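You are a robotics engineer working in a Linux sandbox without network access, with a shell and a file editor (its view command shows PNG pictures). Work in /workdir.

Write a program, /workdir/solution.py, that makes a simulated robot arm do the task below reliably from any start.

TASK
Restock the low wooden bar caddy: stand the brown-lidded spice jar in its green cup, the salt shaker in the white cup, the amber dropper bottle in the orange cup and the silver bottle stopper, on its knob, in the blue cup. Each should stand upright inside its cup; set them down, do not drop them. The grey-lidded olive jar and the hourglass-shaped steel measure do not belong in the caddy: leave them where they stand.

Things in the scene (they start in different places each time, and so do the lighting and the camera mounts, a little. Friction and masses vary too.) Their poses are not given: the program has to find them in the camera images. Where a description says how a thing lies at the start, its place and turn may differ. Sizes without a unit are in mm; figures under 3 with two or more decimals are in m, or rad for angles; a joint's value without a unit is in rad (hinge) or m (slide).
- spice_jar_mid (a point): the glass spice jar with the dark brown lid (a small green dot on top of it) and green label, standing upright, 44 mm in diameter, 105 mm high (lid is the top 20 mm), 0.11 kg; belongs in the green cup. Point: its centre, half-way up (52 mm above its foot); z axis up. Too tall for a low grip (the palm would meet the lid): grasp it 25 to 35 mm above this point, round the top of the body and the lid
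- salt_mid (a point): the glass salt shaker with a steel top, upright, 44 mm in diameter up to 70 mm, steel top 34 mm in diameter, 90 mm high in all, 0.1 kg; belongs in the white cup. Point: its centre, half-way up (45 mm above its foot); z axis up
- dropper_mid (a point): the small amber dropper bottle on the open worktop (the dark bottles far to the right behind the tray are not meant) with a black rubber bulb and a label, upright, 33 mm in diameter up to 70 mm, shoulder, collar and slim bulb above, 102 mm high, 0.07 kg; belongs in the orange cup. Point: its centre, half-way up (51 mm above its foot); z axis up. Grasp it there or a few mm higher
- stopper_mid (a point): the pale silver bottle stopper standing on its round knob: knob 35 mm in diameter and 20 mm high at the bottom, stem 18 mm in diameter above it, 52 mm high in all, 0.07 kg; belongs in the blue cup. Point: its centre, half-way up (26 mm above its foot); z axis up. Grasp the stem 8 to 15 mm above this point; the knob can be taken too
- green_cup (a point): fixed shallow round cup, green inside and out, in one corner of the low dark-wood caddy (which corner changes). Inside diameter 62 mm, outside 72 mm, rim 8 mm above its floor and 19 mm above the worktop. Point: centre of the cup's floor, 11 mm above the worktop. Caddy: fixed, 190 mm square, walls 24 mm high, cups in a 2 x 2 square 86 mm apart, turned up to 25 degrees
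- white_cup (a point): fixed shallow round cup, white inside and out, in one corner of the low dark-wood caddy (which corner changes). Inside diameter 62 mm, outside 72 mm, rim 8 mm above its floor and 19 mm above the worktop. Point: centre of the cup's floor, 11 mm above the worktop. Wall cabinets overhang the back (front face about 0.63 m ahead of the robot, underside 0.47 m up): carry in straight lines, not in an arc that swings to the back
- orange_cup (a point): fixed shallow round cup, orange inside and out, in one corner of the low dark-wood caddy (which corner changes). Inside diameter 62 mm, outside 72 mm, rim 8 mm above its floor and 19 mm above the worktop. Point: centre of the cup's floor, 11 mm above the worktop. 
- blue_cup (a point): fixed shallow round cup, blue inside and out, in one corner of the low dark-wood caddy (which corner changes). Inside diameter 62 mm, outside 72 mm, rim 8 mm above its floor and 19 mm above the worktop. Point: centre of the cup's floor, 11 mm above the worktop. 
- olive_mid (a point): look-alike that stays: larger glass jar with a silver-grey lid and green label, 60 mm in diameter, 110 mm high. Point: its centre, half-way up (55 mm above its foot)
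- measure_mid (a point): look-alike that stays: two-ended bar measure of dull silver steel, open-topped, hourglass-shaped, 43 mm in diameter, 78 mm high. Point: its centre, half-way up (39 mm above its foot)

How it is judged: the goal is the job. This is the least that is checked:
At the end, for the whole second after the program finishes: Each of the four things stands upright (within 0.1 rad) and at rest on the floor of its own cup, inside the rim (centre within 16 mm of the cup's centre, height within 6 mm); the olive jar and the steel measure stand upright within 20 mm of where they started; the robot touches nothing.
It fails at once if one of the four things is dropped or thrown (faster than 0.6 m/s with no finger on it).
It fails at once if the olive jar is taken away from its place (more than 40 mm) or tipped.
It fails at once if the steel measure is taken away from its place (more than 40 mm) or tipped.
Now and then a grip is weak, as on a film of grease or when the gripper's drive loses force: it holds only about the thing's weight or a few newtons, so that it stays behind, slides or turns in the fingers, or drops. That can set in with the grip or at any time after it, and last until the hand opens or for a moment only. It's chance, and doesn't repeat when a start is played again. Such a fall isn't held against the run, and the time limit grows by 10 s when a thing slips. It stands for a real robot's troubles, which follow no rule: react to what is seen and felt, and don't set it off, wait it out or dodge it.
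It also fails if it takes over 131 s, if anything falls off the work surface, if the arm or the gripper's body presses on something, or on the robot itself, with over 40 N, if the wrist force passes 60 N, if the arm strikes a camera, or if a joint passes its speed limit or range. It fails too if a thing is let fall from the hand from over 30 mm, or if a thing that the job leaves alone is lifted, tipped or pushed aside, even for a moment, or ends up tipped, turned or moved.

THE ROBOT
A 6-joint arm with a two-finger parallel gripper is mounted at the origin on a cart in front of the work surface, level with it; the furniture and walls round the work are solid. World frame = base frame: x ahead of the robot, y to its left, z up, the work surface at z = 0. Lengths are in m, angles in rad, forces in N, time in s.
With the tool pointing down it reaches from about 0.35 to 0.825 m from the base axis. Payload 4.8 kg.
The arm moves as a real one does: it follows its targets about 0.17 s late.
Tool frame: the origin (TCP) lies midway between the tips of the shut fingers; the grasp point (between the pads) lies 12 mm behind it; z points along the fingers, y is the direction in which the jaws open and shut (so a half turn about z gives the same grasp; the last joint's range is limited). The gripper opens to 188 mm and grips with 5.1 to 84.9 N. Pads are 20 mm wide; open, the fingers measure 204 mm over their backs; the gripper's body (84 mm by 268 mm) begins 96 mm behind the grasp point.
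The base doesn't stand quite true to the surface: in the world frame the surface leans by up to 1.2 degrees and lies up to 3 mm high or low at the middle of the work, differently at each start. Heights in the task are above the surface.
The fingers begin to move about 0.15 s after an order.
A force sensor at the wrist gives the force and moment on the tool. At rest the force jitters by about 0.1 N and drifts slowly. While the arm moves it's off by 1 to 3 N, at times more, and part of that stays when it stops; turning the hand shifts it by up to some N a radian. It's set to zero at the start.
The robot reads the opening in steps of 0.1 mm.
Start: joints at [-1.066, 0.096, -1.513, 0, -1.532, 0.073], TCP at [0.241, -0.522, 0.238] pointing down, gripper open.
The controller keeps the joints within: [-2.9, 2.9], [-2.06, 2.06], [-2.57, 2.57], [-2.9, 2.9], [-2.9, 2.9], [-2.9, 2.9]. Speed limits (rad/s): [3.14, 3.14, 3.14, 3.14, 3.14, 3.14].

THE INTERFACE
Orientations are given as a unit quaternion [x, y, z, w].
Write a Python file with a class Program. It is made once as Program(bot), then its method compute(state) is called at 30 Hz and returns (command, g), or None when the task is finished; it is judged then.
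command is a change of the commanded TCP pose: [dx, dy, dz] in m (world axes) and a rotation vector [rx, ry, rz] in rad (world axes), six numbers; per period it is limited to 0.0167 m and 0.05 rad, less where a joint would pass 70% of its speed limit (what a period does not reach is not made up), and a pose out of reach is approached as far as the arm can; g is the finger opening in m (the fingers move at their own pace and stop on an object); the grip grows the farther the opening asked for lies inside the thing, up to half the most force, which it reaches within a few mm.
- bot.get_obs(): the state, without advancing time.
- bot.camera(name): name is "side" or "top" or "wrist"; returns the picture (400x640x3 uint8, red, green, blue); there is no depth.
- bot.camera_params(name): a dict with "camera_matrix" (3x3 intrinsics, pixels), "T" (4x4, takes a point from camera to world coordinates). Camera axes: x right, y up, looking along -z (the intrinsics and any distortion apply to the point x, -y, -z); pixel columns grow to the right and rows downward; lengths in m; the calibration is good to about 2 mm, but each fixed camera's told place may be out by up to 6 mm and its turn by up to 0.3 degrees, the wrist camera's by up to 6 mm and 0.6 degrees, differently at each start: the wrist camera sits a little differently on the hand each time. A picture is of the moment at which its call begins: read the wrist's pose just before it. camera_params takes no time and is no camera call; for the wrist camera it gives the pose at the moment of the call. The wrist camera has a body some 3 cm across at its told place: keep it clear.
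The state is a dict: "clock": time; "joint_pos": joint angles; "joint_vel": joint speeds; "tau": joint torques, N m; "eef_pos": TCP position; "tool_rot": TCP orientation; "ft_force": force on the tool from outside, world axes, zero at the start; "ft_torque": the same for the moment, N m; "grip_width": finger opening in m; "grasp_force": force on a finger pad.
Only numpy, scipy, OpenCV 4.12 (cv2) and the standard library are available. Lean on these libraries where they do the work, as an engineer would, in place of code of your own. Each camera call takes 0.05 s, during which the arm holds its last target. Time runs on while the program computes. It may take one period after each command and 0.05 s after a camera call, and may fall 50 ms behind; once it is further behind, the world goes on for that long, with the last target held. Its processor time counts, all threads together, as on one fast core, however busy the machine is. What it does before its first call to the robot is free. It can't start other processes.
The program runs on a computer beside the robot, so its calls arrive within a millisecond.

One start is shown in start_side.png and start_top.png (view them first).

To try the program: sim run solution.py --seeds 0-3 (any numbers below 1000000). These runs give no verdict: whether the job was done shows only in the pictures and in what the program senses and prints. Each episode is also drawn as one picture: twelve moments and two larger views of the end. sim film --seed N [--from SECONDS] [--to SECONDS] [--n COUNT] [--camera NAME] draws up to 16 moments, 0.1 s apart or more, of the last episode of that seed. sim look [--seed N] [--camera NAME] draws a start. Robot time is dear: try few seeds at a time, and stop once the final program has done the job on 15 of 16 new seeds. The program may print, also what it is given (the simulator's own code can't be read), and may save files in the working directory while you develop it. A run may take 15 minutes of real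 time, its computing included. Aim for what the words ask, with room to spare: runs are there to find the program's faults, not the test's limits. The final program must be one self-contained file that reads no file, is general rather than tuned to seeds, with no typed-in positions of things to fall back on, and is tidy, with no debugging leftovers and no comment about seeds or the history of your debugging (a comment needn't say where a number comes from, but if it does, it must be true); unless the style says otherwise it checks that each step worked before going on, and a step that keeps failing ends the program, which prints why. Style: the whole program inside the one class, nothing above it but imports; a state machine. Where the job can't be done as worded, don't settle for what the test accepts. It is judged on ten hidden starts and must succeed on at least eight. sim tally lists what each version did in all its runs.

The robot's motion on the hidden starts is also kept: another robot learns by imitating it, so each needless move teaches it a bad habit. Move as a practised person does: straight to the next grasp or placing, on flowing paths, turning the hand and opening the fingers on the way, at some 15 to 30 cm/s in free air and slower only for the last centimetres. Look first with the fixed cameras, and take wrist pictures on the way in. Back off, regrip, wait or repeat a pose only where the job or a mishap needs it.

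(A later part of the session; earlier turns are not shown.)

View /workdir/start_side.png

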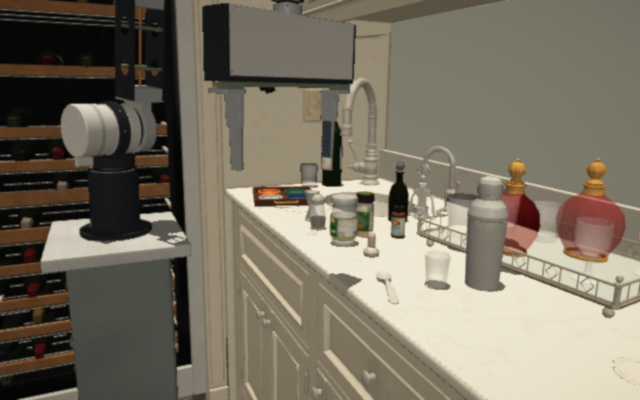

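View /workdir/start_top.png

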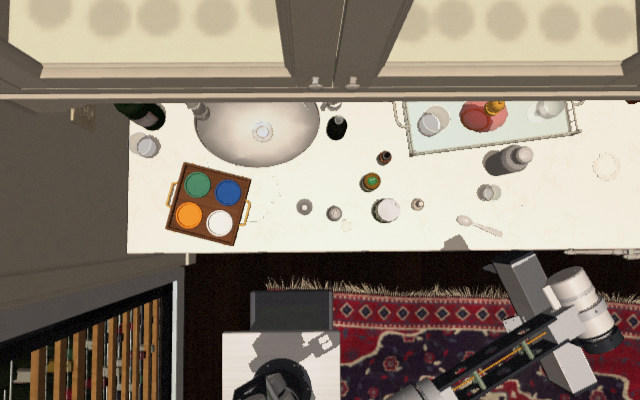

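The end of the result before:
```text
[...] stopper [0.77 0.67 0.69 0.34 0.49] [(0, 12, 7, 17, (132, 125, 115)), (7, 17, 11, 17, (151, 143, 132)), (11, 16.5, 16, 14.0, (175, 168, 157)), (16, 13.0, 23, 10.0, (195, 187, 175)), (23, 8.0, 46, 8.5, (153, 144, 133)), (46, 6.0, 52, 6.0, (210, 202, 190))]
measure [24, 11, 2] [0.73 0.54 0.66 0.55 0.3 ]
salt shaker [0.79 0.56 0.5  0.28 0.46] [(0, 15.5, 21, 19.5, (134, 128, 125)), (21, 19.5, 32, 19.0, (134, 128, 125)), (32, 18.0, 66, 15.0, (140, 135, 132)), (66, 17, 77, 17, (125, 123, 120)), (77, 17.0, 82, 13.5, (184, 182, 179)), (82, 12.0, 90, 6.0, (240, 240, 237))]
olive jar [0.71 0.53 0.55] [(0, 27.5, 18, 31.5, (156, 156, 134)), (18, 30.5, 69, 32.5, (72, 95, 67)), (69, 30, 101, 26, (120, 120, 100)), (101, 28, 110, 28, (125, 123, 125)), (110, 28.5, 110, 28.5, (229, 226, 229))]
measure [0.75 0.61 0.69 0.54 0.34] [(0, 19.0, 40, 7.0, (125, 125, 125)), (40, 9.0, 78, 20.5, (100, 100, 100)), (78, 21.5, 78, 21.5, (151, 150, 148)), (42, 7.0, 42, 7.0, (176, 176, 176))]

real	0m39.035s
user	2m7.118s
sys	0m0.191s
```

```bash
cd /workdir; cat > solution.py <<'E'
import itertools

import cv2
import numpy as np
from scipy.spatial.transform import Rotation


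class Program:
    """Restocks the bar caddy.

    Things are found by matching drawn models with the edges in the pictures. A Kalman filter
    joins the sightings into the places of the things, the lie of the worktop and the errors of
    the camera mounts. A hand pose is [x, y, z, yaw, lean]: the grasp point, the turn about the
    vertical, and a lean about the jaws' axis that draws the wrist back from cabinets and wall.

    States: survey -> choose -> reach -> grip -> carry -> release -> choose ... -> withdraw,
    and search after a mishap.
    """

    # thing: its cup, height of the grasp above its foot, width there
    JOBS = {
        "spice jar": ("green cup", 0.080, 0.044),
        "salt shaker": ("white cup", 0.050, 0.044),
        "dropper bottle": ("orange cup", 0.054, 0.033),
        "stopper": ("blue cup", 0.039, 0.018),
    }
    # thing: radius, height
    SIZES = {
        "spice jar": (0.022, 0.105), "salt shaker": (0.022, 0.090),
        "dropper bottle": (0.0165, 0.102), "stopper": (0.0175, 0.052),
        "olive jar": (0.030, 0.110), "measure": (0.0215, 0.078),
    }
    CUPS = {"green cup": (70, 140, 95), "white cup": (220, 220, 220),
            "orange cup": (235, 140, 45), "blue cup": (50, 95, 175)}
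    CUP_FLOOR, CUP_RADIUS, CADDY_HEIGHT = 0.011, 0.031, 0.024
    # Looks, as stacked cones in mm: (lower z, lower radius, upper z, upper radius, colour).
    LOOKS = {
        "spice jar": [(0, 19, 8, 22, (140, 120, 70)), (8, 22, 62, 22, (70, 95, 60)),
                      (62, 22, 85, 20, (140, 125, 90)), (85, 22, 105, 22, (35, 28, 22)),
                      (105, 22, 105, 22, (125, 85, 35)), (105, 12, 105, 12, (65, 150, 85))],
        "salt shaker": [(0, 16, 21, 19.5, (134, 128, 125)), (21, 19.5, 32, 19, (134, 128, 125)),
                        (32, 18, 66, 15, (140, 135, 132)), (66, 17, 77, 17, (125, 123, 120)),
                        (77, 17, 82, 13.5, (184, 182, 179)), (82, 12, 90, 6, (240, 240, 237))],
        "dropper bottle": [(0, 16, 58, 16.5, (68, 44, 34)), (58, 13.5, 64, 9.5, (101, 48, 30)),
                           (64, 11.5, 78, 10.5, (28, 24, 22)), (78, 10.5, 78, 10.5, (70, 66, 62)),
                           (78, 6, 98, 6, (16, 15, 14)), (98, 6, 102, 3, (16, 15, 14))],
        "stopper": [(0, 12, 7, 17, (132, 125, 115)), (7, 17, 11, 17, (151, 143, 132)),
                    (11, 16.5, 16, 14, (175, 168, 157)), (16, 13, 23, 10, (195, 187, 175)),
                    (23, 8, 46, 8.5, (153, 144, 133)), (46, 6, 52, 6, (210, 202, 190))],
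        "olive jar": [(0, 27, 18, 31, (156, 156, 134)), (18, 31, 69, 32, (72, 95, 67)),
                      (69, 30, 101, 26, (120, 120, 100)), (101, 28, 110, 28, (125, 123, 125)),
                      (110, 28.5, 110, 28.5, (229, 226, 229))],
        "measure": [(0, 19, 40, 7, (125, 125, 125)), (40, 9, 78, 20.5, (100, 100, 100)),
                    (78, 21.5, 78, 21.5, (151, 150, 148)), (42, 7, 42, 7, (176, 176, 176))],
        **{cup: [(8, 36, 19, 36, tuple(0.6 * np.array(colour))), (19, 36, 19, 36, colour)]
           for cup, colour in CUPS.items()},
    }
    WORKTOP, WOOD = (220, 220, 220), (105, 60, 42)
    # A finger in mm: (half width, inner face, outer face, z) at both ends of a block, colour.
    FINGER = [((10, 3, 7.5, 0), (10, 3, 10.5, -61), (85, 85, 85)),
              ((9, 0, 3, 0), (9, 0, 3, -60), (55, 65, 75)),
              ((16, 3, 11, -61), (16, 3, 12.5, -100), (85, 85, 85)),
              ((18, 0, 55, -100), (18, 0, 55, -110), (85, 85, 85))]

    # Keep-out zones of the room's fixed furnishings, as upright cylinders (x, y, radius, top):
    # bitters bottle, cocktail shaker, shot glass, decanter, tumbler, tap, wine bottle, glass.
    KEEP_OUT = [(0.696, -0.156, 0.030, 0.165), (0.599, -0.597, 0.040, 0.205),
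                (0.518, -0.567, 0.027, 0.065), (0.719, -0.531, 0.065, 0.215),
                (0.704, -0.411, 0.042, 0.120), (0.715, 0.170, 0.035, 0.370),
                (0.731, 0.350, 0.040, 0.320), (0.653, 0.364, 0.037, 0.085)]
    WALL_Y, CABINET_X, CABINET_Z = 0.416, 0.63, 0.46
    # Search tiles over the open worktop.
    TILES_X, THING_TILES_Y = (0.41, 0.495, 0.58), np.arange(-0.45, 0.08, 0.085)
    CUP_TILES_Y = np.arange(0.03, 0.36, 0.085)

    START_TCP, START_YAW = (0.241, -0.522, 0.238), -1.139
    TIP = 0.012                 # from the grasp point to the fingertips
    SPEED, ACCELERATION, TURN_RATE = 0.27, 0.9, 1.1
    ROOM = 0.02                 # clearance the planner aims for
    PLAY = 0.026                # opening beyond a thing's width
    MAX_TRIES = 4
    UP = np.array([0.0, 0.0, 1.0])

    def __init__(self, bot):
        cv2.setNumThreads(1)
        self.bot = bot
        turn = np.linspace(0, 2 * np.pi, 24, endpoint=False)
        self.ring = np.column_stack([np.cos(turn), np.sin(turn)])
        # Filter state: wrist and top camera (shift, turn), worktop (height, slopes), places.
        self.slot = {"wrist": slice(0, 6), "top": slice(6, 12), "worktop": slice(12, 15)}
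        self.slot.update({n: slice(15 + 2 * i, 17 + 2 * i) for i, n in enumerate(self.LOOKS)})
        spread = ([0.004] * 3 + [0.006] * 3 + [0.004] * 3 + [0.003] * 3 + [0.003, 0.012, 0.012]
                  + [0.03] * (2 * len(self.LOOKS)))
        self.mean, self.cov = np.zeros(len(spread)), np.diag(np.square(spread))
        self.sightings = dict.fromkeys(self.LOOKS, 0)
        self.tries = dict.fromkeys(self.JOBS, 0)
        self.in_cup = set()
        self.thing = self.held = None
        self.pose = np.r_[np.add(self.START_TCP, self.TIP * self.UP), self.START_YAW, 0.0]
        self.sent_tcp, self.sent_rot = np.array(self.START_TCP), self.rotation(self.pose)
        self.opening = 0.188
        self.shutter = False
        self.history = []
        self.state, self.entered, self.now = "survey", 0.0, 0.0

    # ------------------------------------------------------------------ state machine

    def compute(self, state):
        self.obs = state
        if self.shutter:
            self.shutter = False
            self.look()
        self.dt, self.now = min(self.obs["clock"] - self.now, 0.09), self.obs["clock"]
        self.history = self.history[-19:] + [self.obs]
        getattr(self, "state_" + self.state)()
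        return None if self.state == "finished" else (self.command(), self.opening)

    def enter(self, state):
        self.state, self.entered = state, self.now

    def give_up(self, reason):
        print(f"stopped at {self.now:.1f} s: {reason}")
        self.enter("finished")

    def state_survey(self):
        """Find the cups and the things with the fixed cameras."""
        top, side = self.picture("top"), self.picture("side")
        places = {}
        for names, rows in ((self.CUPS, self.CUP_TILES_Y), (self.SIZES, self.THING_TILES_Y)):
            tiles = list(itertools.product(self.TILES_X, rows))
            found = self.assign({n: self.candidates(top, side, n, tiles) for n in names})
            if found is None:
                if self.now > 3:
                    self.give_up("cannot make out all of: " + ", ".join(names))
                return
            places.update(found)
        for name, xy in places.items():
            self.put(name, xy, 0.03)
            self.observe(top, name, reach=3, least=0.2)
        self.enter("choose")

    def state_choose(self):
        """Pick the next thing and set off for it, or leave when all are in their cups."""
        left = [n for n in self.JOBS if n not in self.in_cup]
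        if not left:
            self.start(self.rise(), shots=())
            return self.enter("withdraw")
        self.thing = min(itertools.permutations(left), key=self.order_cost)[0]
        self.tries[self.thing] += 1
        if self.tries[self.thing] > self.MAX_TRIES:
            return self.give_up(f"the {self.thing} failed {self.MAX_TRIES} times")
        route = self.plan_job()
        if route["room"] < 0:
            return self.give_up(f"no free way to move the {self.thing}")
        self.sightings[self.thing] = 0
        self.start(route, aim=lambda: self.grasp_point(self.thing),
                   shots=route["arrive"] - np.array([1.5, 0.95, 0.5, 0.1]))
        self.enter("reach")

    def state_reach(self):
        """Fly to the thing; the fingers go down round it only once the wrist camera has seen it."""
        route = self.route
        if self.along >= route["leave"] + 0.2:
            self.opening = self.JOBS[self.thing][2] + self.PLAY
        unseen = self.sightings[self.thing] == 0 and self.along > route["arrive"] - 0.3
        ended = self.advance(halt=unseen)
        if self.bumped():
            return self.mishap(f"bumped into something on the way to the {self.thing}")
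        if unseen and self.pace == 0:
            self.shutter = True
            if self.halted > 0.6:
                self.mishap(f"the {self.thing} is not where it was expected")
        elif ended and self.arrived():
            self.opening = 0.0
            self.enter("grip")

    def state_grip(self):
        """Close the fingers and check width and force before lifting."""
        widths = [o["grip_width"] for o in self.history[-3:]]
        fits = abs(widths[-1] - self.JOBS[self.thing][2]) < 0.008
        if fits and np.ptp(widths) < 0.0005 and self.obs["grasp_force"] > 20:
            self.held, self.held_width = self.thing, widths[-1]
            self.grip_mark, self.slide = None, 0.0
            self.in_cup.discard(self.thing)
            self.look()
            route = self.plan_carry(self.pose, self.place_yaw)
            self.start(route, aim=self.set_point, creep=0.011,
                       shots=np.arange(route["arrive"] - 0.1, 0.35, -0.45))
            self.enter("carry")
        elif self.now - self.entered > 1.0:
            self.mishap(f"no firm grip on the {self.thing}")

    def state_carry(self):
        """Carry the thing to its cup and lower it until it is felt to stand."""
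        ended = self.advance()
        if self.obs["grip_width"] < 0.008:
            return self.mishap(f"lost the {self.thing}")
        height = self.hand()[2] - self.set_point()[2]
        if self.along > self.route["arrive"] and (self.touched() or (ended and height < 0.001)):
            self.pose[2] = self.hand()[2]
            self.opening = self.JOBS[self.thing][2] + self.PLAY
            self.enter("release")
        elif self.bumped():
            self.mishap(f"bumped into something with the {self.thing}")

    def state_release(self):
        """Open the fingers; the pictures on the way out check how the thing stands."""
        if self.obs["grip_width"] > self.held_width + 0.006:
            self.put(self.held, self.hand()[:2], 0.003)
            self.sightings[self.held] = 0
            self.in_cup.add(self.held)
            self.held = None
            self.enter("choose")
            self.state_choose()
        elif self.now - self.entered > 2:
            self.give_up("the fingers do not open")

    def state_withdraw(self):
        if self.advance():
            self.look()
            print(self.sightings)
            self.enter("finished")

    def mishap(self, what):
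        self.give_up(what)

    # ------------------------------------------------------------------ touch

    def hand(self):
        """Where the grasp point is."""
        return self.obs["eef_pos"] - Rotation.from_quat(self.obs["tool_rot"]).apply(self.TIP * self.UP)

    def force_step(self):
        """Wrist force of the last two periods, above that of the half second before."""
        force = np.array([o["ft_force"] for o in self.history])
        return force[-2:] - np.median(force[:-3] if len(force) > 3 else force, axis=0)

    def touched(self):
        push = self.force_step()[:, 2]
        return push.min() > 2.5 or push[-1] > 7

    def bumped(self):
        return np.linalg.norm(self.force_step(), axis=1).min() > 15

    def arrived(self):
        """Whether the hand is at its target; a lasting miss is added to the next command."""
        miss = self.pose[:3] - self.hand()
        if np.linalg.norm(miss[:2]) < 0.002 and abs(miss[2]) < 0.008:
            return True
        if self.along > self.route["time"][-1] + 0.3:
            self.sent_tcp = self.sent_tcp - 0.1 * miss
        return False

    # ------------------------------------------------------------------ moving

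    @staticmethod
    def rotation(pose):
        pose = np.asarray(pose)
        angles = np.stack([pose[..., 3], -pose[..., 4], np.full(pose.shape[:-1], np.pi)], axis=-1)
        return Rotation.from_euler("ZYX", angles)

    def command(self):
        """The step from the pose last commanded towards self.pose, within the period's limits."""
        rot = self.rotation(self.pose)
        shift = self.pose[:3] + rot.apply(self.TIP * self.UP) - self.sent_tcp
        turn = (rot * self.sent_rot.inv()).as_rotvec()
        shift *= min(1, 0.0165 / (np.linalg.norm(shift) + 1e-12))
        turn *= min(1, 0.049 / (np.linalg.norm(turn) + 1e-12))
        self.sent_tcp = self.sent_tcp + shift
        self.sent_rot = Rotation.from_rotvec(turn) * self.sent_rot
        return np.r_[shift, turn]

    def arch(self, start, goal, cruise, leave, arrive):
        """A route straight up to the height leave, in a curve to cruise, across, and in a curve
        to the height arrive, from where it goes straight down. The hand turns on the way across."""
        a, b = start[:3], goal[:3]
        high_a, high_b = np.r_[a[:2], max(cruise, a[2])], np.r_[b[:2], cruise]
        across = high_b - high_a
        bend = across * min(0.5, 0.07 / (np.linalg.norm(across) + 1e-9))
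        low_a = np.r_[a[:2], np.clip(max(leave, cruise - 0.07), a[2], high_a[2])]
        low_b = np.r_[b[:2], np.clip(max(arrive, cruise - 0.07), b[2], cruise)]
        u = np.linspace(0, 1, 40)[:, None]
        blend = np.hstack([(1 - u) ** 2, 2 * u * (1 - u), u ** 2])
        points = np.vstack([a, blend @ [low_a, high_a, high_a + bend],
                            blend @ [high_b - bend, high_b, low_b], b])
        length = np.r_[0, np.cumsum(np.linalg.norm(np.diff(points, axis=0), axis=1) + 1e-9)]
        s = np.linspace(0, length[-1], int(length[-1] / 0.002) + 3)
        first, last = length[1], length[-2]
        share = np.clip((s - first) / (last - first), 0, 1)
        share = 0.4 * share + 0.6 * share ** 2 * (3 - 2 * share)
        poses = np.column_stack([np.interp(s, length, p) for p in points.T]
                                + [start[3:] + share[:, None] * (goal[3:] - start[3:])])
        route = {"poses": poses, "s": s, "share": share}
        self.schedule(route)
        route["leave"], route["arrive"] = np.interp([first, last], s, route["time"])
        return route

    def schedule(self, route, creep=0.0):
        """Give a route its times; the last stretch, of length creep, is taken very slowly."""
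        poses, s = route["poses"], route["s"]
        slope = np.gradient(poses, s, axis=0)
        curvature = np.linalg.norm(np.gradient(slope[:, :3], s, axis=0), axis=1)
        speed = np.minimum.reduce([
            np.where(s[-1] - s < creep, 0.018, np.where(s[-1] - s < creep + 0.01, 0.1, self.SPEED)),
            np.sqrt(1.3 * self.ACCELERATION / (curvature + 1e-6)).clip(0.06),
            self.TURN_RATE / (np.linalg.norm(slope[:, 3:], axis=1) + 1e-6)])
        speed[[0, -1]] = 0
        gain = 2 * self.ACCELERATION * s
        square = np.minimum.accumulate(speed ** 2 - gain) + gain
        square = np.minimum.accumulate((square + gain)[::-1])[::-1] - gain
        speed = np.sqrt(square.clip(1e-8))
        route["time"] = np.r_[0, np.cumsum(2 * np.diff(s) / (speed[1:] + speed[:-1]))]

    def start(self, route, shots, aim=None, creep=0.0):
        """Set off on a route. aim gives its end as now best known; shots are times for pictures."""
        self.schedule(route, creep)
        self.route, self.aim = route, aim
        self.planned_aim = aim() if aim else None
        self.shots = sorted(t for t in shots if t > route["leave"] + 0.55 or self.held)
        if not self.held and self.in_cup:
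            self.shots.insert(0, route["leave"] + 0.2)
        self.along, self.pace, self.halted, self.correction = 0.0, 1.0, 0.0, np.zeros(3)

    def advance(self, halt=False):
        """Move on along the route, or brake on it. Returns whether its end is commanded."""
        route = self.route
        self.pace = np.clip(self.pace + (-4 if halt else 4) * self.dt, 0, 1)
        self.halted = self.halted + self.dt if self.pace == 0 else 0.0
        self.along += self.pace * self.dt
        if self.shots and self.along >= self.shots[0]:
            self.shots.pop(0)
            self.shutter = True
        # A picture holds the arm for 0.05 s; half of that is made up beforehand.
        time = self.along + 0.025 * self.pace * self.shutter
        self.pose = np.array([np.interp(time, route["time"], p) for p in route["poses"].T])
        if self.aim:
            change = self.aim() - self.planned_aim - self.correction
            self.correction += change * min(0.5, 0.002 / (np.linalg.norm(change) + 1e-9))
            self.pose[:3] += np.interp(time, route["time"], route["share"]) * self.correction
        return self.along >= route["time"][-1]

    # ------------------------------------------------------------------ planning

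    def grasp_point(self, name):
        return self.point(name, self.JOBS[name][1])

    def set_point(self):
        """Where the grasp point is when the thing in hand stands in its cup."""
        cup, grasp, _ = self.JOBS[self.thing]
        return self.point(cup, self.CUP_FLOOR) + grasp * self.UP

    def top_of(self, name):
        return self.point(name, self.SIZES[name][1])[2]

    def order_cost(self, order):
        """Empty travel in m, plus a charge for each carry that has to go over something."""
        places = {n: self.place(n) for n in self.SIZES}
        at, cost = self.pose[:2], 0.0
        for name in order:
            start, cup = places.pop(name), self.place(self.JOBS[name][0])
            others, way = np.array(list(places.values())) - start, cup - start
            share = np.clip(others @ way / (way @ way + 1e-9), 0, 1)
            blocked = np.linalg.norm(others - share[:, None] * way, axis=1).min() < 0.065
            cost += np.linalg.norm(start - at) + 0.25 * blocked
            at = places[name] = cup
        return cost

    def clearance(self, poses, carrying=False):
        """For each pose, the least distance of hand, wrist and load from all but self.thing."""
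        rot = self.rotation(poses).as_matrix()
        jaw = (self.JOBS[self.thing][2] + self.PLAY) / 2
        balls = [(x, y, z, 0.012) for x in (-0.032, 0.032) for z in (-0.108, -0.185)
                 for y in np.linspace(-0.124, 0.124, 9 if z > -0.15 else 3)]
        balls += [(0, y, -0.108, 0.012) for y in np.linspace(-0.124, 0.124, 9)]
        balls += [(0.076, -0.024, -0.191, 0.025), (-0.06, 0, -0.112, 0.018)]
        balls += [(0, side * (jaw + 0.003), z, r) for side in (-1, 1)
                  for z, r in ((0.004, 0.009), (-0.025, 0.01), (-0.055, 0.014), (-0.08, 0.014))]
        balls = np.array(balls)
        centres = [poses[:, None, :3] + np.einsum("nij,kj->nki", rot, balls[:, :3])]
        # The wrist's housing reaches out to the left of the arm's plane.
        wrist = poses[:, :3] - 0.353 * rot[:, :, 2]
        heading = np.arctan2(wrist[:, 1], wrist[:, 0]) + 0.0415 / np.hypot(*wrist[:, :2].T)
        left = np.column_stack([-np.sin(heading), np.cos(heading), 0 * heading])
        centres.append(np.stack([wrist, wrist + 0.09 * left], axis=1))
        radii = np.r_[balls[:, 3], 0.04, 0.04]
        if carrying:
            radius, drop = self.SIZES[self.thing][0], self.JOBS[self.thing][1]
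            rim = np.column_stack([(radius - 0.002) * self.ring[::2], np.full(12, 0.002 - drop)])
            centres.append(poses[:, None, :3] + rim)
            radii = np.r_[radii, np.full(12, 0.002)]
        x, y, z = np.concatenate(centres, axis=1).astype(np.float32).transpose(2, 0, 1)
        posts = np.float32(self.KEEP_OUT + [(*self.place(n), self.SIZES[n][0], self.top_of(n))
                                            for n in self.SIZES if n != self.thing])
        px, py, radius, top = posts.T[..., None, None]
        gap = np.maximum(np.sqrt((x - px) ** 2 + (y - py) ** 2) - radius, z - top).min(axis=0)
        gap = np.minimum.reduce([gap, self.WALL_Y - y,
                                 np.maximum(self.CABINET_X - x, self.CABINET_Z - z)])
        return (gap - radii).min(axis=1)

    def crowding(self, room):
        """The cost, in m of travel, of having less room than wanted."""
        return 2 * np.square(np.maximum(1 - room / self.ROOM, 0))

    def best_arch(self, start, goal, lowest, leave, arrive, carrying=False):
        """The lowest arch that has room enough."""
        best = None
        for cruise in lowest + np.arange(0, 0.11, 0.02):
            route = self.arch(start, goal, cruise, leave, arrive)
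            room = self.clearance(route["poses"][::7], carrying)
            route["room"] = room.min()
            route["cost"] = 2 * (cruise - lowest) + self.crowding(room.min())
            if best is None or route["cost"] < best["cost"]:
                best = route
            if room.min() >= min(self.ROOM, room[0], room[-1]) - 0.002:
                break
        return best

    def clear_height(self):
        """The height at which the fingertips are above everything right beside the hand."""
        near = [self.top_of(n) + self.TIP for n in self.SIZES
                if np.linalg.norm(self.place(n) - self.pose[:2]) < 0.04]
        return max(near + [self.pose[2]])

    def rise(self):
        height = self.clear_height() + 0.025
        goal = np.r_[self.pose[:2], height, self.pose[3:]]
        return self.arch(self.pose, goal, height, height, height)

    def plan_reach(self, yaw, lean):
        leave, arrive = self.clear_height(), self.top_of(self.thing) + self.TIP + 0.005
        lowest = max(arrive + 0.04, min(leave + 0.03, 0.16))
        goal = np.r_[self.grasp_point(self.thing), yaw, lean]
        return self.best_arch(self.pose, goal, lowest, leave, arrive)

    def plan_carry(self, start, yaw):
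        stand = self.set_point()
        arrive = stand[2] - self.CUP_FLOOR + self.CADDY_HEIGHT
        goal = np.r_[stand - 0.007 * self.UP, yaw, start[4]]
        lowest = max(arrive + 0.028, start[2] + 0.045)
        return self.best_arch(start, goal, lowest, start[2] + 0.012, arrive, carrying=True)

    def plan_job(self):
        """Choose the hand's lean and its turns at the thing and at the cup; returns the reach."""
        yaws, leans = np.radians(np.arange(-90, 106, 15)), (0.0, 0.12, 0.24)
        ends = (self.grasp_point(self.thing), self.set_point())
        poses = np.array([[*end[:2], end[2] + lift, yaw, lean] for end in ends
                          for lean in leans for yaw in yaws for lift in (0, 0.1)])
        room = self.clearance(poses).reshape(2, len(leans), len(yaws), 2).min(axis=3)
        pick, place = self.crowding(room) + 0.04 * np.abs(yaws)
        cost = ((pick + 0.1 * np.abs(yaws - self.pose[3]))[:, :, None] + place[:, None, :]
                + 0.1 * np.abs(yaws[:, None] - yaws) + 0.5 * np.reshape(leans, (-1, 1, 1)))
        best = None
        for index in np.argsort(cost, axis=None)[:6]:
            lean, first, second = np.unravel_index(index, cost.shape)
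            reach = self.plan_reach(yaws[first], leans[lean])
            carry = self.plan_carry(reach["poses"][-1], yaws[second])
            at_ends = min(room[0, lean, first], room[1, lean, second], self.ROOM)
            reach["room"] = min(reach["room"], carry["room"])
            if best is None or reach["room"] > best["room"] + 0.002:
                best, self.place_yaw = reach, yaws[second]
            if reach["room"] > at_ends - 0.006:
                break
        return best

    # ------------------------------------------------------------------ estimating

    def place(self, name):
        return self.mean[self.slot[name]].copy()

    def put(self, name, xy, doubt):
        """Start the estimate of a thing's place afresh."""
        slot = self.slot[name]
        self.mean[slot] = xy
        self.cov[slot], self.cov[:, slot] = 0, 0
        self.cov[slot, slot] = doubt ** 2 * np.eye(2)

    def above(self, xy, height):
        """The point at a height above the worktop, which is not quite level."""
        level, slope = self.mean[12], self.mean[13:15]
        return np.r_[xy - height * slope, level + slope @ np.subtract(xy, (0.5, -0.1)) + height]

    def point(self, name, height):
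        return self.above(self.place(name), height + self.CUP_FLOOR * (name in self.in_cup))

    def camera_pose(self, view):
        """The told pose of a picture's camera, with the estimated error taken out."""
        error = self.mean[self.slot[view["name"]]] if view["name"] in self.slot else np.zeros(6)
        rot, at = view["T"][:3, :3], view["T"][:3, 3]
        return rot @ cv2.Rodrigues(error[3:])[0], at + rot @ error[:3]

    def project(self, view, points):
        rot, at = self.camera_pose(view)
        local, matrix = (points - at) @ rot, view["camera_matrix"]
        return local[..., :2] / local[..., 2:] * (-matrix[0, 0], matrix[1, 1]) + matrix[:2, 2]

    def unproject(self, view, pixel, z):
        rot, at = self.camera_pose(view)
        ray = rot @ (np.linalg.solve(view["camera_matrix"], np.r_[pixel, 1]) * (1, -1, -1))
        return at + ray * (z - at[2]) / ray[2]

    def sight(self, view, parts, point, slots, ground, hidden=None, reach=None, least=0.4):
        """Look for a model near where it is expected, and update the filter if it is there.
        point() is a point of the model as a function of the filter's state in slots."""
        expected = self.project(view, point())
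        jacobian = np.zeros((2, len(self.mean)))
        for i in np.r_[tuple(self.slot[s] for s in slots)]:
            self.mean[i] += 1e-5
            jacobian[:, i] = (self.project(view, point()) - expected) / 1e-5
            self.mean[i] -= 1e-5
        noise = (1.2 if view["name"] == "wrist" else 0.5) ** 2
        spread = jacobian @ self.cov @ jacobian.T + noise * np.eye(2)
        reach = reach or int(min(3 * np.sqrt(spread.diagonal().max()) + 3, 26))
        score, shift = self.match(view, parts, reach, ground, hidden)
        if score < least or shift @ np.linalg.solve(spread, shift) > 14:
            return False
        gain = self.cov @ jacobian.T @ np.linalg.inv(spread)
        self.mean += gain @ shift
        self.cov -= gain @ spread @ gain.T
        return True

    def observe(self, view, name, **options):
        height = 0.7 * self.SIZES[name][1] if name in self.SIZES else 0.018
        ground = self.CUPS[self.JOBS[name][0]] if name in self.in_cup else self.ground(name)
        return self.sight(view, self.standing(name), lambda: self.point(name, height),
                          (view["name"], "worktop", name), ground, **options)

    def look(self):
        """Take a wrist picture and use it on the fingers, the load and the things in view."""
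        obs = self.obs = self.bot.get_obs()
        view = self.picture("wrist")
        rot, tcp = Rotation.from_quat(obs["tool_rot"]), obs["eef_pos"]
        fingers = {side: [(tcp + rot.apply(p), c) for p, c in self.finger(side, obs["grip_width"])]
                   for side in (-1, 1)}
        if not self.held and abs(obs["grip_width"] - self.opening) < 0.001:
            roots = np.zeros(view["image"].shape[:2], np.uint8)
            roots[int(self.project(view, tcp + rot.apply([0, 0, -0.05]))[1]):] = 1
            for side, parts in fingers.items():
                pad = tcp + rot.apply([0.005, side * obs["grip_width"] / 2, -0.018])
                self.sight(view, parts[:3], lambda: pad, ("wrist",), self.WORKTOP, roots, least=0.5)
        # Bodies are drawn from the back to the front, to tell what hides what.
        camera = view["T"][:2, 3]
        names = list(self.CUPS) + sorted((n for n in self.SIZES if n != self.held),
                                         key=lambda n: -np.linalg.norm(self.place(n) - camera))
        body = np.array(list(itertools.product((-0.02, 0.042), (-0.134, 0.134), (-0.108, -0.15))))
        hand = fingers[-1] + fingers[1] + [(tcp + rot.apply(body), None)]
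        load = self.in_hand() if self.held else []
        layers = np.zeros(view["image"].shape[:2], np.uint8)
        for depth, parts in enumerate([self.standing(n) for n in names] + [load, hand], 1):
            self.paint(layers, [(self.project(view, p), depth) for p, _ in parts])
        if self.held:
            self.check_load(view, load, np.uint8(layers > len(names) + 1))
        wanted = self.JOBS[self.thing][0] if self.held else self.thing
        in_view = [n for n in names if np.count_nonzero(layers == names.index(n) + 1) > 400]
        in_view.sort(key=lambda n: (n != wanted, self.sightings[n], n not in self.in_cup))
        filled = [self.JOBS[n][0] for n in self.in_cup]
        for name in [n for n in in_view if n not in filled][:5]:
            if self.observe(view, name, hidden=np.uint8(layers > names.index(name) + 1)):
                self.sightings[name] += 1
        self.obs = self.bot.get_obs()

    def check_load(self, view, parts, hidden):
        """Note how far the thing in hand has shifted in the picture since it was gripped."""
        score, shift = self.match(view, parts, 22, self.WORKTOP, hidden)
        if score > 0.3:
            if self.grip_mark is None:
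                self.grip_mark = shift
            self.slide = np.linalg.norm(shift - self.grip_mark)

    # ------------------------------------------------------------------ seeing

    def picture(self, camera):
        """A picture with its camera's data, its colours scaled so that the worktop is grey."""
        view = dict(self.bot.camera_params(camera), name=camera)
        rgb = self.bot.camera(camera)
        sample = rgb[::8, ::8].reshape(-1, 3).astype(np.float32)
        light = sample.sum(axis=1)
        white = np.median(sample[light >= np.percentile(light, 85)], axis=0)
        view["image"] = rgb * (self.WORKTOP[0] / white)
        return view

    def ground(self, name):
        return self.WOOD if name in self.CUPS else self.WORKTOP

    def solid(self, name, foot, axis):
        """A thing's model: convex parts, each as (points, colour)."""
        across = np.cross(axis, (0.6, 0.8, 0.01))
        across /= np.linalg.norm(across)
        ring = self.ring @ [across, np.cross(axis, across)]
        return [(foot + 0.001 * np.vstack([z0 * axis + r0 * ring, z1 * axis + r1 * ring]), colour)
                for z0, r0, z1, r1, colour in self.LOOKS[name]]

    def standing(self, name):
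        return self.solid(name, self.point(name, 0), np.r_[-self.mean[13:15], 1])

    def in_hand(self):
        return self.solid(self.held, self.hand() - self.JOBS[self.held][1] * self.UP, self.UP)

    def finger(self, side, opening):
        """A finger's model in the tool frame."""
        return [(0.001 * np.array([(x, side * (500 * opening + y), z) for half, inner, outer, z in ends
                                   for x in (-half, half) for y in (inner, outer)]), colour)
                for *ends, colour in self.FINGER]

    @staticmethod
    def paint(canvas, outlines, corner=0, scale=1):
        for pixels, colour in outlines:
            fine = 16 * ((pixels.clip(-3000, 3000) - corner + 0.5) * scale - 0.5)
            cv2.fillConvexPoly(canvas, cv2.convexHull(fine.round().astype(np.int32)), colour, shift=4)
        return canvas

    @staticmethod
    def features(rgb):
        """Edge directions (without and with sign) and hue, all little changed by shade."""
        mix = np.float32([[1 / 3, 1 / 3, 1 / 3], [0.5, -0.5, 0], [0.25, 0.25, -0.5]])
        tone = cv2.transform(cv2.log(rgb + 12), mix)
        gx, gy = cv2.Scharr(tone, -1, 1, 0, scale=1 / 32), cv2.Scharr(tone, -1, 0, 1, scale=1 / 32)
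        xx, yy, xy = (cv2.transform(a, np.ones((1, 3))) for a in (gx * gx, gy * gy, gx * gy))
        energy = xx + yy + 0.05 ** 2
        size = np.sqrt(energy)
        edges = cv2.merge([(xx - yy) / energy, 2 * xy / energy, gx[..., 0] / size, gy[..., 0] / size])
        return edges, cv2.split(tone)[1:]

    def match(self, view, parts, reach, ground, hidden=None):
        """Slide a drawing of a model up to reach pixels over a picture: best score and shift."""
        outlines = [(self.project(view, points), colour) for points, colour in parts]
        pixels = np.vstack([p for p, _ in outlines])
        corner = np.floor(pixels.min(axis=0)).astype(int) - 4
        w, h = np.ceil(pixels.max(axis=0)).astype(int) + 5 - corner
        if max(w, h) > 320:
            return 0.0, np.zeros(2)
        drawing = cv2.rectangle(np.empty((3 * h, 3 * w, 3), np.uint8), (0, 0), (3 * w, 3 * h), ground, -1)
        drawing = cv2.resize(self.paint(drawing, outlines, corner, 3), (w, h), interpolation=cv2.INTER_AREA)
        model, model_hue = self.features(cv2.GaussianBlur(np.float32(drawing), (0, 0), 0.55))
        inside = self.paint(np.zeros((h, w), np.float32), [(p, 1) for p, _ in outlines], corner)
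        size, centre = (w + 2 * reach, h + 2 * reach), corner + (np.array([w, h]) - 1) / 2
        edges, hue = self.features(cv2.getRectSubPix(view["image"], size, centre))
        mask = cv2.dilate(inside, np.ones((5, 5)))
        if hidden is not None:
            shut = cv2.warpAffine(hidden, np.c_[np.eye(2), reach - corner], size, borderValue=1)
            free = np.float32(cv2.dilate(shut, np.ones((7, 7))) == 0)
            edges *= free[..., None]
            whole = mask.sum()
            mask, inside = (m * free[reach:-reach, reach:-reach] for m in (mask, inside))
            if mask.sum() < 0.4 * whole:
                return 0.0, np.zeros(2)
        model *= mask[..., None]
        inside /= inside.sum() + 1e-6

        def correlate(image, kernel):
            return cv2.matchTemplate(image, kernel, cv2.TM_CCORR)

        power = float(np.square(model).sum()) + 1e-6
        busy = correlate(cv2.transform(edges * edges, np.ones((1, 4))), mask)
        scores = correlate(edges, model) / np.sqrt(power * (busy.clip(0) + 0.1 * power))
        off_hue = np.hypot(*[correlate(a, inside) - (b * inside).sum() for a, b in zip(hue, model_hue)])
        scores -= np.maximum(off_hue - 0.08, 0)
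        _, score, _, (i, j) = cv2.minMaxLoc(scores)
        shift = np.array([i, j], float) - reach
        if np.abs(shift).max() < reach:
            before, after = scores[[j, j - 1], [i - 1, i]], scores[[j, j + 1], [i + 1, i]]
            shift += 0.5 * (after - before) / (2 * score - before - after + 1e-9)
        return score, shift

    def seek(self, view, name, xy, reach):
        """Score and place of the best upright match of a thing near xy."""
        score, shift = self.match(view, self.solid(name, self.above(xy, 0), self.UP), reach,
                                  self.ground(name))
        mark = self.above(xy, 0.0007 * max(cone[2] for cone in self.LOOKS[name]))
        seen = self.unproject(view, self.project(view, mark) + shift, mark[2])
        return score, xy + seen[:2] - mark[:2]

    def candidates(self, top, side, name, tiles):
        """The likeliest places of a thing, as (score, xy). The side view can only speak for a
        place, since things often hide each other there."""
        found = []
        rough = sorted((self.seek(top, name, np.array(xy), 17) for xy in tiles), key=lambda c: -c[0])
        for _, xy in rough[:8]:
            score, xy = self.seek(top, name, xy, 3)
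            if score > 0.2 and all(np.linalg.norm(xy - other) > 0.015 for _, other in found):
                if name in self.SIZES:
                    score += 0.7 * max(self.seek(side, name, xy, 7)[0] - 0.3, 0)
                found.append((score, xy))
        return sorted(found, key=lambda c: -c[0])[:4]

    @staticmethod
    def assign(candidates):
        """The best choice of one place for each thing such that no two of them overlap."""
        choices = sorted(itertools.product(*candidates.values()), key=lambda c: -sum(s for s, _ in c))
        for choice in choices:
            places = [xy for _, xy in choice]
            if all(np.linalg.norm(a - b) > 0.055 for a, b in itertools.combinations(places, 2)):
                return dict(zip(candidates, places))
        return None
E
cat > t5.py <<'E'
from view import *
import solution,time,sys
from multiprocessing import Pool
class Bot:
    def __init__(s,d): s.d=d
    def camera(s,n): return s.d[n]
    def camera_params(s,n): return s.d[n+'_p']
    def get_obs(s): return s.d['st']
def one(s):
    d=load(s);p=solution.Program(Bot(d));t=time.process_time();mg=[]
    old=p.assign
    def asg(C):
        import itertools
        o=[]
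        for ch in itertools.product(*C.values()):
            if all(np.linalg.norm(a[1]-b[1])>.055 for a,b in itertools.combinations(ch,2)): o.append(sum(c[0] for c in ch))
        o.sort();mg.append(round(o[-1]-o[-2],2) if len(o)>1 else 9);return old(C)
    p.assign=asg
    p.compute(d['st']);line=f'{s} {mg} '
    o=ortho(d,.03)[...,::-1].copy()
    for n in p.LOOKS:
        xy=p.place(n);u=(int((.4-xy[1])*1000),int((.7-xy[0])*1000));cv2.circle(o,u,2,(0,0,255),-1);cv2.putText(o,n[:4],(u[0]-20,u[1]-30),0,.8,(0,0,255),2)
    cv2.putText(o,str(s),(940,320),0,1,(255,0,0),2)
    for k in range(4):
        t=time.process_time();p.state_choose();t=time.process_time()-t
        if p.state=='finished': line+='FAIL';break
        r=p.route;p.pose=r['poses'][-1].copy();c=p.plan_carry(p.pose,p.place_yaw)
        line+='| %s y%d,%d l%.2f room%d z%d %dms'%(p.thing[:4],np.degrees(p.pose[3]).round(),np.degrees(p.place_yaw).round(),p.pose[4],r['room']*1000,1000*(c['poses'][:,2].max()-p.JOBS[p.thing][1]),t*1000)
        p.pose=c['poses'][-1].copy();p.pose[2]+=.007;p.put(p.thing,p.pose[:2],.003);p.in_cup.add(p.thing)
    return line,cv2.resize(o[40:350],None,fx=.5,fy=.5,interpolation=cv2.INTER_AREA)
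with Pool(4) as P: R=P.map(one,range(60))
for l,_ in R: print(l)
ims=[r[1] for r in R];ims=ims[24:]+[ims[i] for i in (2,11,20,23)]
cv2.imwrite('m0.png',np.vstack([np.hstack(ims[i:i+4]) for i in range(0,40,4)]))
E
python3 t5.py
```

View /workdir/m0.png

```text
stopped at 0.0 s: no free way to move the stopper
stopped at 0.0 s: no free way to move the stopper
stopped at 0.0 s: no free way to move the stopper
stopped at 0.0 s: no free way to move the stopper
stopped at 0.0 s: no free way to move the stopper
stopped at 0.0 s: no free way to move the stopper
stopped at 0.0 s: no free way to move the stopper
stopped at 0.0 s: no free way to move the stopper
stopped at 0.0 s: no free way to move the stopper
stopped at 0.0 s: no free way to move the stopper
stopped at 0.0 s: no free way to move the stopper
stopped at 0.0 s: no free way to move the stopper
stopped at 0.0 s: no free way to move the stopper
stopped at 0.0 s: no free way to move the stopper
stopped at 0.0 s: no free way to move the stopper
stopped at 0.0 s: no free way to move the stopper
stopped at 0.0 s: no free way to move the stopper
stopped at 0.0 s: no free way to move the stopper
stopped at 0.0 s: no free way to move the stopper
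stopped at 0.0 s: no free way to move the stopper
stopped at 0.0 s: no free way to move the stopper
stopped at 0.0 s: no free way to move the stopper
stopped at 0.0 s: no free way to move the stopper
stopped at 0.0 s: no free way to move the stopper
stopped at 0.0 s: no free way to move the stopper
stopped at 0.0 s: no free way to move the dropper bottle
stopped at 0.0 s: no free way to move the stopper
stopped at 0.0 s: no free way to move the stopper
stopped at 0.0 s: no free way to move the stopper
stopped at 0.0 s: no free way to move the stopper
stopped at 0.0 s: no free way to move the stopper
stopped at 0.0 s: no free way to move the stopper
stopped at 0.0 s: no free way to move the stopper
stopped at 0.0 s: no free way to move the stopper
stopped at 0.0 s: no free way to move the stopper
stopped at 0.0 s: no free way to move the stopper
stopped at 0.0 s: no free way to move the stopper
stopped at 0.0 s: no free way to move the stopper
stopped at 0.0 s: no free way to move the stopper
stopped at 0.0 s: no free way to move the stopper
stopped at 0.0 s: no free way to move the stopper
stopped at 0.0 s: no free way to move the stopper
stopped at 0.0 s: no free way to move the stopper
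stopped at 0.0 s: no free way to move the stopper
stopped at 0.0 s: no free way to move the stopper
stopped at 0.0 s: no free way to move the stopper
stopped at 0.0 s: no free way to move the stopper
stopped at 0.0 s: no free way to move the stopper
0 [0.31, 0.38] | stop y-45,-45 l0.12 room25 z131 9ms| drop y-15,-15 l0.00 room5 z111 22ms| spic y-15,-15 l0.00 room7 z112 22ms| salt y-15,15 l0.00 room5 z151 28ms
1 [0.35, 0.44] | spic y0,60 l0.12 room17 z131 8msFAIL
2 [0.25, 0.4] | salt y-90,-90 l0.00 room23 z152 9ms| drop y-90,-90 l0.00 room0 z52 9ms| spic y-30,-30 l0.00 room7 z52 9msFAIL
3 [0.41, 0.5] | spic y-60,-60 l0.00 room17 z132 8msFAIL
4 [0.3, 0.53] | stop y-45,-45 l0.00 room22 z132 9ms| spic y-30,-30 l0.00 room10 z132 33ms| drop y-30,-30 l0.12 room0 z132 31ms| salt y0,0 l0.00 room8 z152 38ms
5 [0.34, 0.58] | spic y-60,-60 l0.12 room30 z131 9msFAIL
6 [0.36, 0.47] | drop y-60,-60 l0.00 room26 z111 7ms| salt y-60,-60 l0.00 room7 z51 8msFAIL
7 [0.33, 0.51] | spic y-60,-60 l0.00 room22 z132 8ms| salt y-15,-15 l0.12 room5 z52 10msFAIL
8 [0.32, 0.6] | stop y0,60 l0.12 room22 z132 9ms| spic y60,60 l0.00 room10 z52 10ms| drop y60,60 l0.00 room0 z112 23ms| salt y30,30 l0.00 room7 z132 28ms
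9 [0.34, 0.58] | drop y-60,-60 l0.00 room21 z132 8msFAIL
10 [0.28, 0.26] | drop y0,15 l0.00 room21 z131 22ms| spic y15,15 l0.00 room7 z51 9msFAIL
11 [0.26, 0.31] | stop y-60,-60 l0.00 room21 z131 8ms| salt y-60,-60 l0.00 room9 z51 12ms| drop y0,0 l0.00 room0 z111 24ms| spic y-45,-45 l0.00 room7 z91 17ms
12 [0.34, 0.59] | spic y-60,-60 l0.00 room26 z112 8ms| drop y-60,-60 l0.00 room0 z52 10ms| salt y0,0 l0.12 room7 z52 10msFAIL
13 [0.33, 0.77] | drop y-60,-60 l0.00 room17 z112 9msFAIL
14 [0.32, 0.23] | drop y-15,-15 l0.00 room22 z131 8ms| salt y-15,-15 l0.00 room7 z51 9ms| spic y-15,-15 l0.00 room2 z51 8msFAIL
15 [0.34, 0.86] | salt y-60,-60 l0.00 room17 z131 8ms| drop y0,60 l0.12 room0 z51 9ms| spic y60,60 l0.00 room8 z131 26msFAIL
16 [0.39, 0.53] | salt y-60,-60 l0.12 room18 z131 7ms| spic y-60,-60 l0.00 room2 z131 24ms| drop y-60,-60 l0.00 room0 z51 13msFAIL
17 [0.29, 0.51] | stop y-60,-60 l0.00 room21 z112 7ms| drop y-15,-15 l0.12 room4 z132 26ms| spic y-15,-15 l0.00 room8 z112 20ms| salt y15,15 l0.00 room6 z152 28ms
18 [0.33, 0.4] | salt y-60,-60 l0.00 room22 z132 7ms| spic y-45,-45 l0.00 room2 z52 18msFAIL
19 [0.29, 0.37] | salt y-60,-60 l0.00 room13 z132 8ms| spic y0,0 l0.12 room1 z52 9ms| drop y45,45 l0.00 room0 z112 21msFAIL
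20 [0.17, 0.01] | spic y-45,-45 l0.00 room23 z112 7ms| drop y0,75 l0.12 room0 z152 30ms| salt y30,30 l0.12 room8 z52 14msFAIL
21 [0.29, 0.51] | salt y-45,-45 l0.24 room26 z131 8msFAIL
22 [0.38, 0.53] | salt y15,15 l0.00 room18 z132 8msFAIL
23 [0.19, 0.15] | spic y-15,60 l0.12 room21 z111 8msFAIL
24 [0.4, 0.44] | salt y-60,-60 l0.00 room20 z131 8ms| drop y-60,-60 l0.00 room0 z51 11ms| spic y-60,-60 l0.00 room7 z71 12msFAIL
25 [0.17, 0.3] | drop y-60,-60 l0.00 room22 z132 8msFAIL
26 [0.37, 0.57] | salt y-30,-30 l0.00 room19 z131 8ms| spic y-30,-30 l0.00 room1 z51 9msFAIL
27 [0.41, 0.45] | drop y-60,-60 l0.12 room20 z131 8ms| salt y0,0 l0.00 room8 z151 28msFAIL
28 [0.27, 0.52] | stop y-60,-60 l0.00 room21 z131 8ms| salt y-45,-45 l0.00 room10 z131 25ms| drop y-15,-15 l0.24 room0 z131 26ms| spic y-30,-30 l0.00 room9 z131 27ms
29 [0.44, 0.51] | stop y-75,-75 l0.00 room22 z151 8ms| salt y-75,-75 l0.00 room10 z131 29msFAIL
30 [0.31, 0.24] | spic y-60,-60 l0.00 room21 z132 7ms| salt y-60,-60 l0.00 room6 z111 13ms| drop y-60,-60 l0.00 room0 z52 8msFAIL
31 [0.41, 0.49] | drop y-30,-30 l0.00 room18 z131 7ms| spic y-30,-30 l0.12 room7 z51 9ms| salt y-15,-15 l0.00 room6 z51 8msFAIL
32 [0.35, 0.42] | salt y-30,-30 l0.24 room25 z112 7msFAIL
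33 [0.28, 0.22] | salt y-60,-60 l0.00 room18 z131 8ms| drop y-30,-30 l0.00 room0 z131 26msFAIL
34 [0.25, 0.62] | stop y-15,0 l0.24 room27 z132 8ms| drop y0,0 l0.00 room5 z51 9ms| spic y0,0 l0.00 room7 z51 8ms| salt y0,0 l0.00 room6 z52 9ms
35 [0.31, 0.43] | salt y-30,-30 l0.00 room22 z132 12msFAIL
36 [0.34, 0.54] | drop y-60,-60 l0.00 room21 z111 7ms| salt y-60,-60 l0.00 room7 z51 10msFAIL
37 [0.34, 0.46] | salt y-15,-15 l0.00 room20 z131 8msFAIL
38 [0.34, 0.78] | salt y-60,-60 l0.00 room27 z131 8ms| drop y15,15 l0.00 room0 z51 14msFAIL
39 [0.38, 0.53] | salt y-60,-60 l0.00 room19 z131 8msFAIL
40 [0.3, 0.47] | drop y-30,-30 l0.00 room20 z132 13ms| spic y-30,-30 l0.00 room7 z111 21ms| salt y-30,-30 l0.00 room5 z52 8msFAIL
41 [0.38, 0.6] | drop y0,0 l0.00 room16 z51 16ms| spic y0,0 l0.24 room7 z51 9msFAIL
42 [0.34, 0.51] | stop y-30,-30 l0.00 room21 z131 8ms| drop y-30,-30 l0.00 room4 z51 8ms| salt y0,0 l0.24 room7 z51 9ms| spic y0,0 l0.00 room4 z51 9ms
43 [0.33, 0.79] | salt y-45,-45 l0.00 room30 z132 7ms| spic y-30,-30 l0.24 room2 z132 22msFAIL
44 [0.24, 0.28] | drop y-30,-30 l0.12 room23 z152 9ms| spic y-30,-30 l0.00 room8 z52 8ms| salt y15,-15 l0.00 room5 z112 21msFAIL
45 [0.22, 0.06] | spic y-60,-60 l0.00 room21 z51 5msFAIL
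46 [0.4, 0.36] | drop y-15,-15 l0.00 room27 z112 6msFAIL
47 [0.33, 0.62] | salt y0,30 l0.12 room16 z52 5ms| spic y30,60 l0.12 room2 z52 12msFAIL
48 [0.32, 0.65] | salt y-60,-60 l0.00 room17 z152 8ms| drop y-45,-45 l0.00 room0 z52 14msFAIL
49 [0.29, 0.44] | stop y-60,-60 l0.00 room22 z112 7ms| salt y0,0 l0.00 room10 z132 24ms| spic y0,0 l0.00 room1 z52 8ms| drop y30,30 l0.12 room0 z92 17ms
50 [0.22, 0.17] | drop y-60,-60 l0.00 room27 z132 8ms| spic y-60,-60 l0.00 room7 z52 9msFAIL
51 [0.3, 0.5] | drop y-30,-30 l0.00 room17 z111 12ms| spic y-15,-15 l0.24 room7 z52 9msFAIL
52 [0.3, 0.32] | salt y-60,-60 l0.00 room16 z51 5ms| spic y-30,-30 l0.00 room1 z51 10msFAIL
53 [0.38, 0.47] | drop y-45,-45 l0.00 room19 z131 8ms| spic y-45,-45 l0.00 room7 z151 29msFAIL
54 [0.34, 0.55] | stop y-45,-45 l0.00 room21 z111 7ms| salt y-45,-45 l0.00 room10 z91 16ms| drop y-45,-45 l0.00 room0 z51 8ms| spic y-45,-45 l0.00 room7 z151 29ms
55 [0.33, 0.52] | spic y-45,-45 l0.24 room19 z131 7msFAIL
56 [0.27, 0.26] | stop y-45,-45 l0.00 room21 z131 8ms| drop y-45,-45 l0.12 room5 z51 9ms| spic y-45,-45 l0.00 room8 z131 26ms| salt y-30,-30 l0.00 room6 z51 8ms
57 [0.38, 0.42] | stop y-60,-60 l0.00 room25 z132 7ms| spic y-45,-45 l0.00 room10 z52 14ms| drop y-45,-45 l0.00 room0 z52 8ms| salt y-30,15 l0.12 room7 z52 8ms
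58 [0.29, 0.25] | salt y-60,-60 l0.00 room20 z131 7msFAIL
59 [0.29, 0.44] | drop y-30,-30 l0.00 room20 z131 8msFAIL
```

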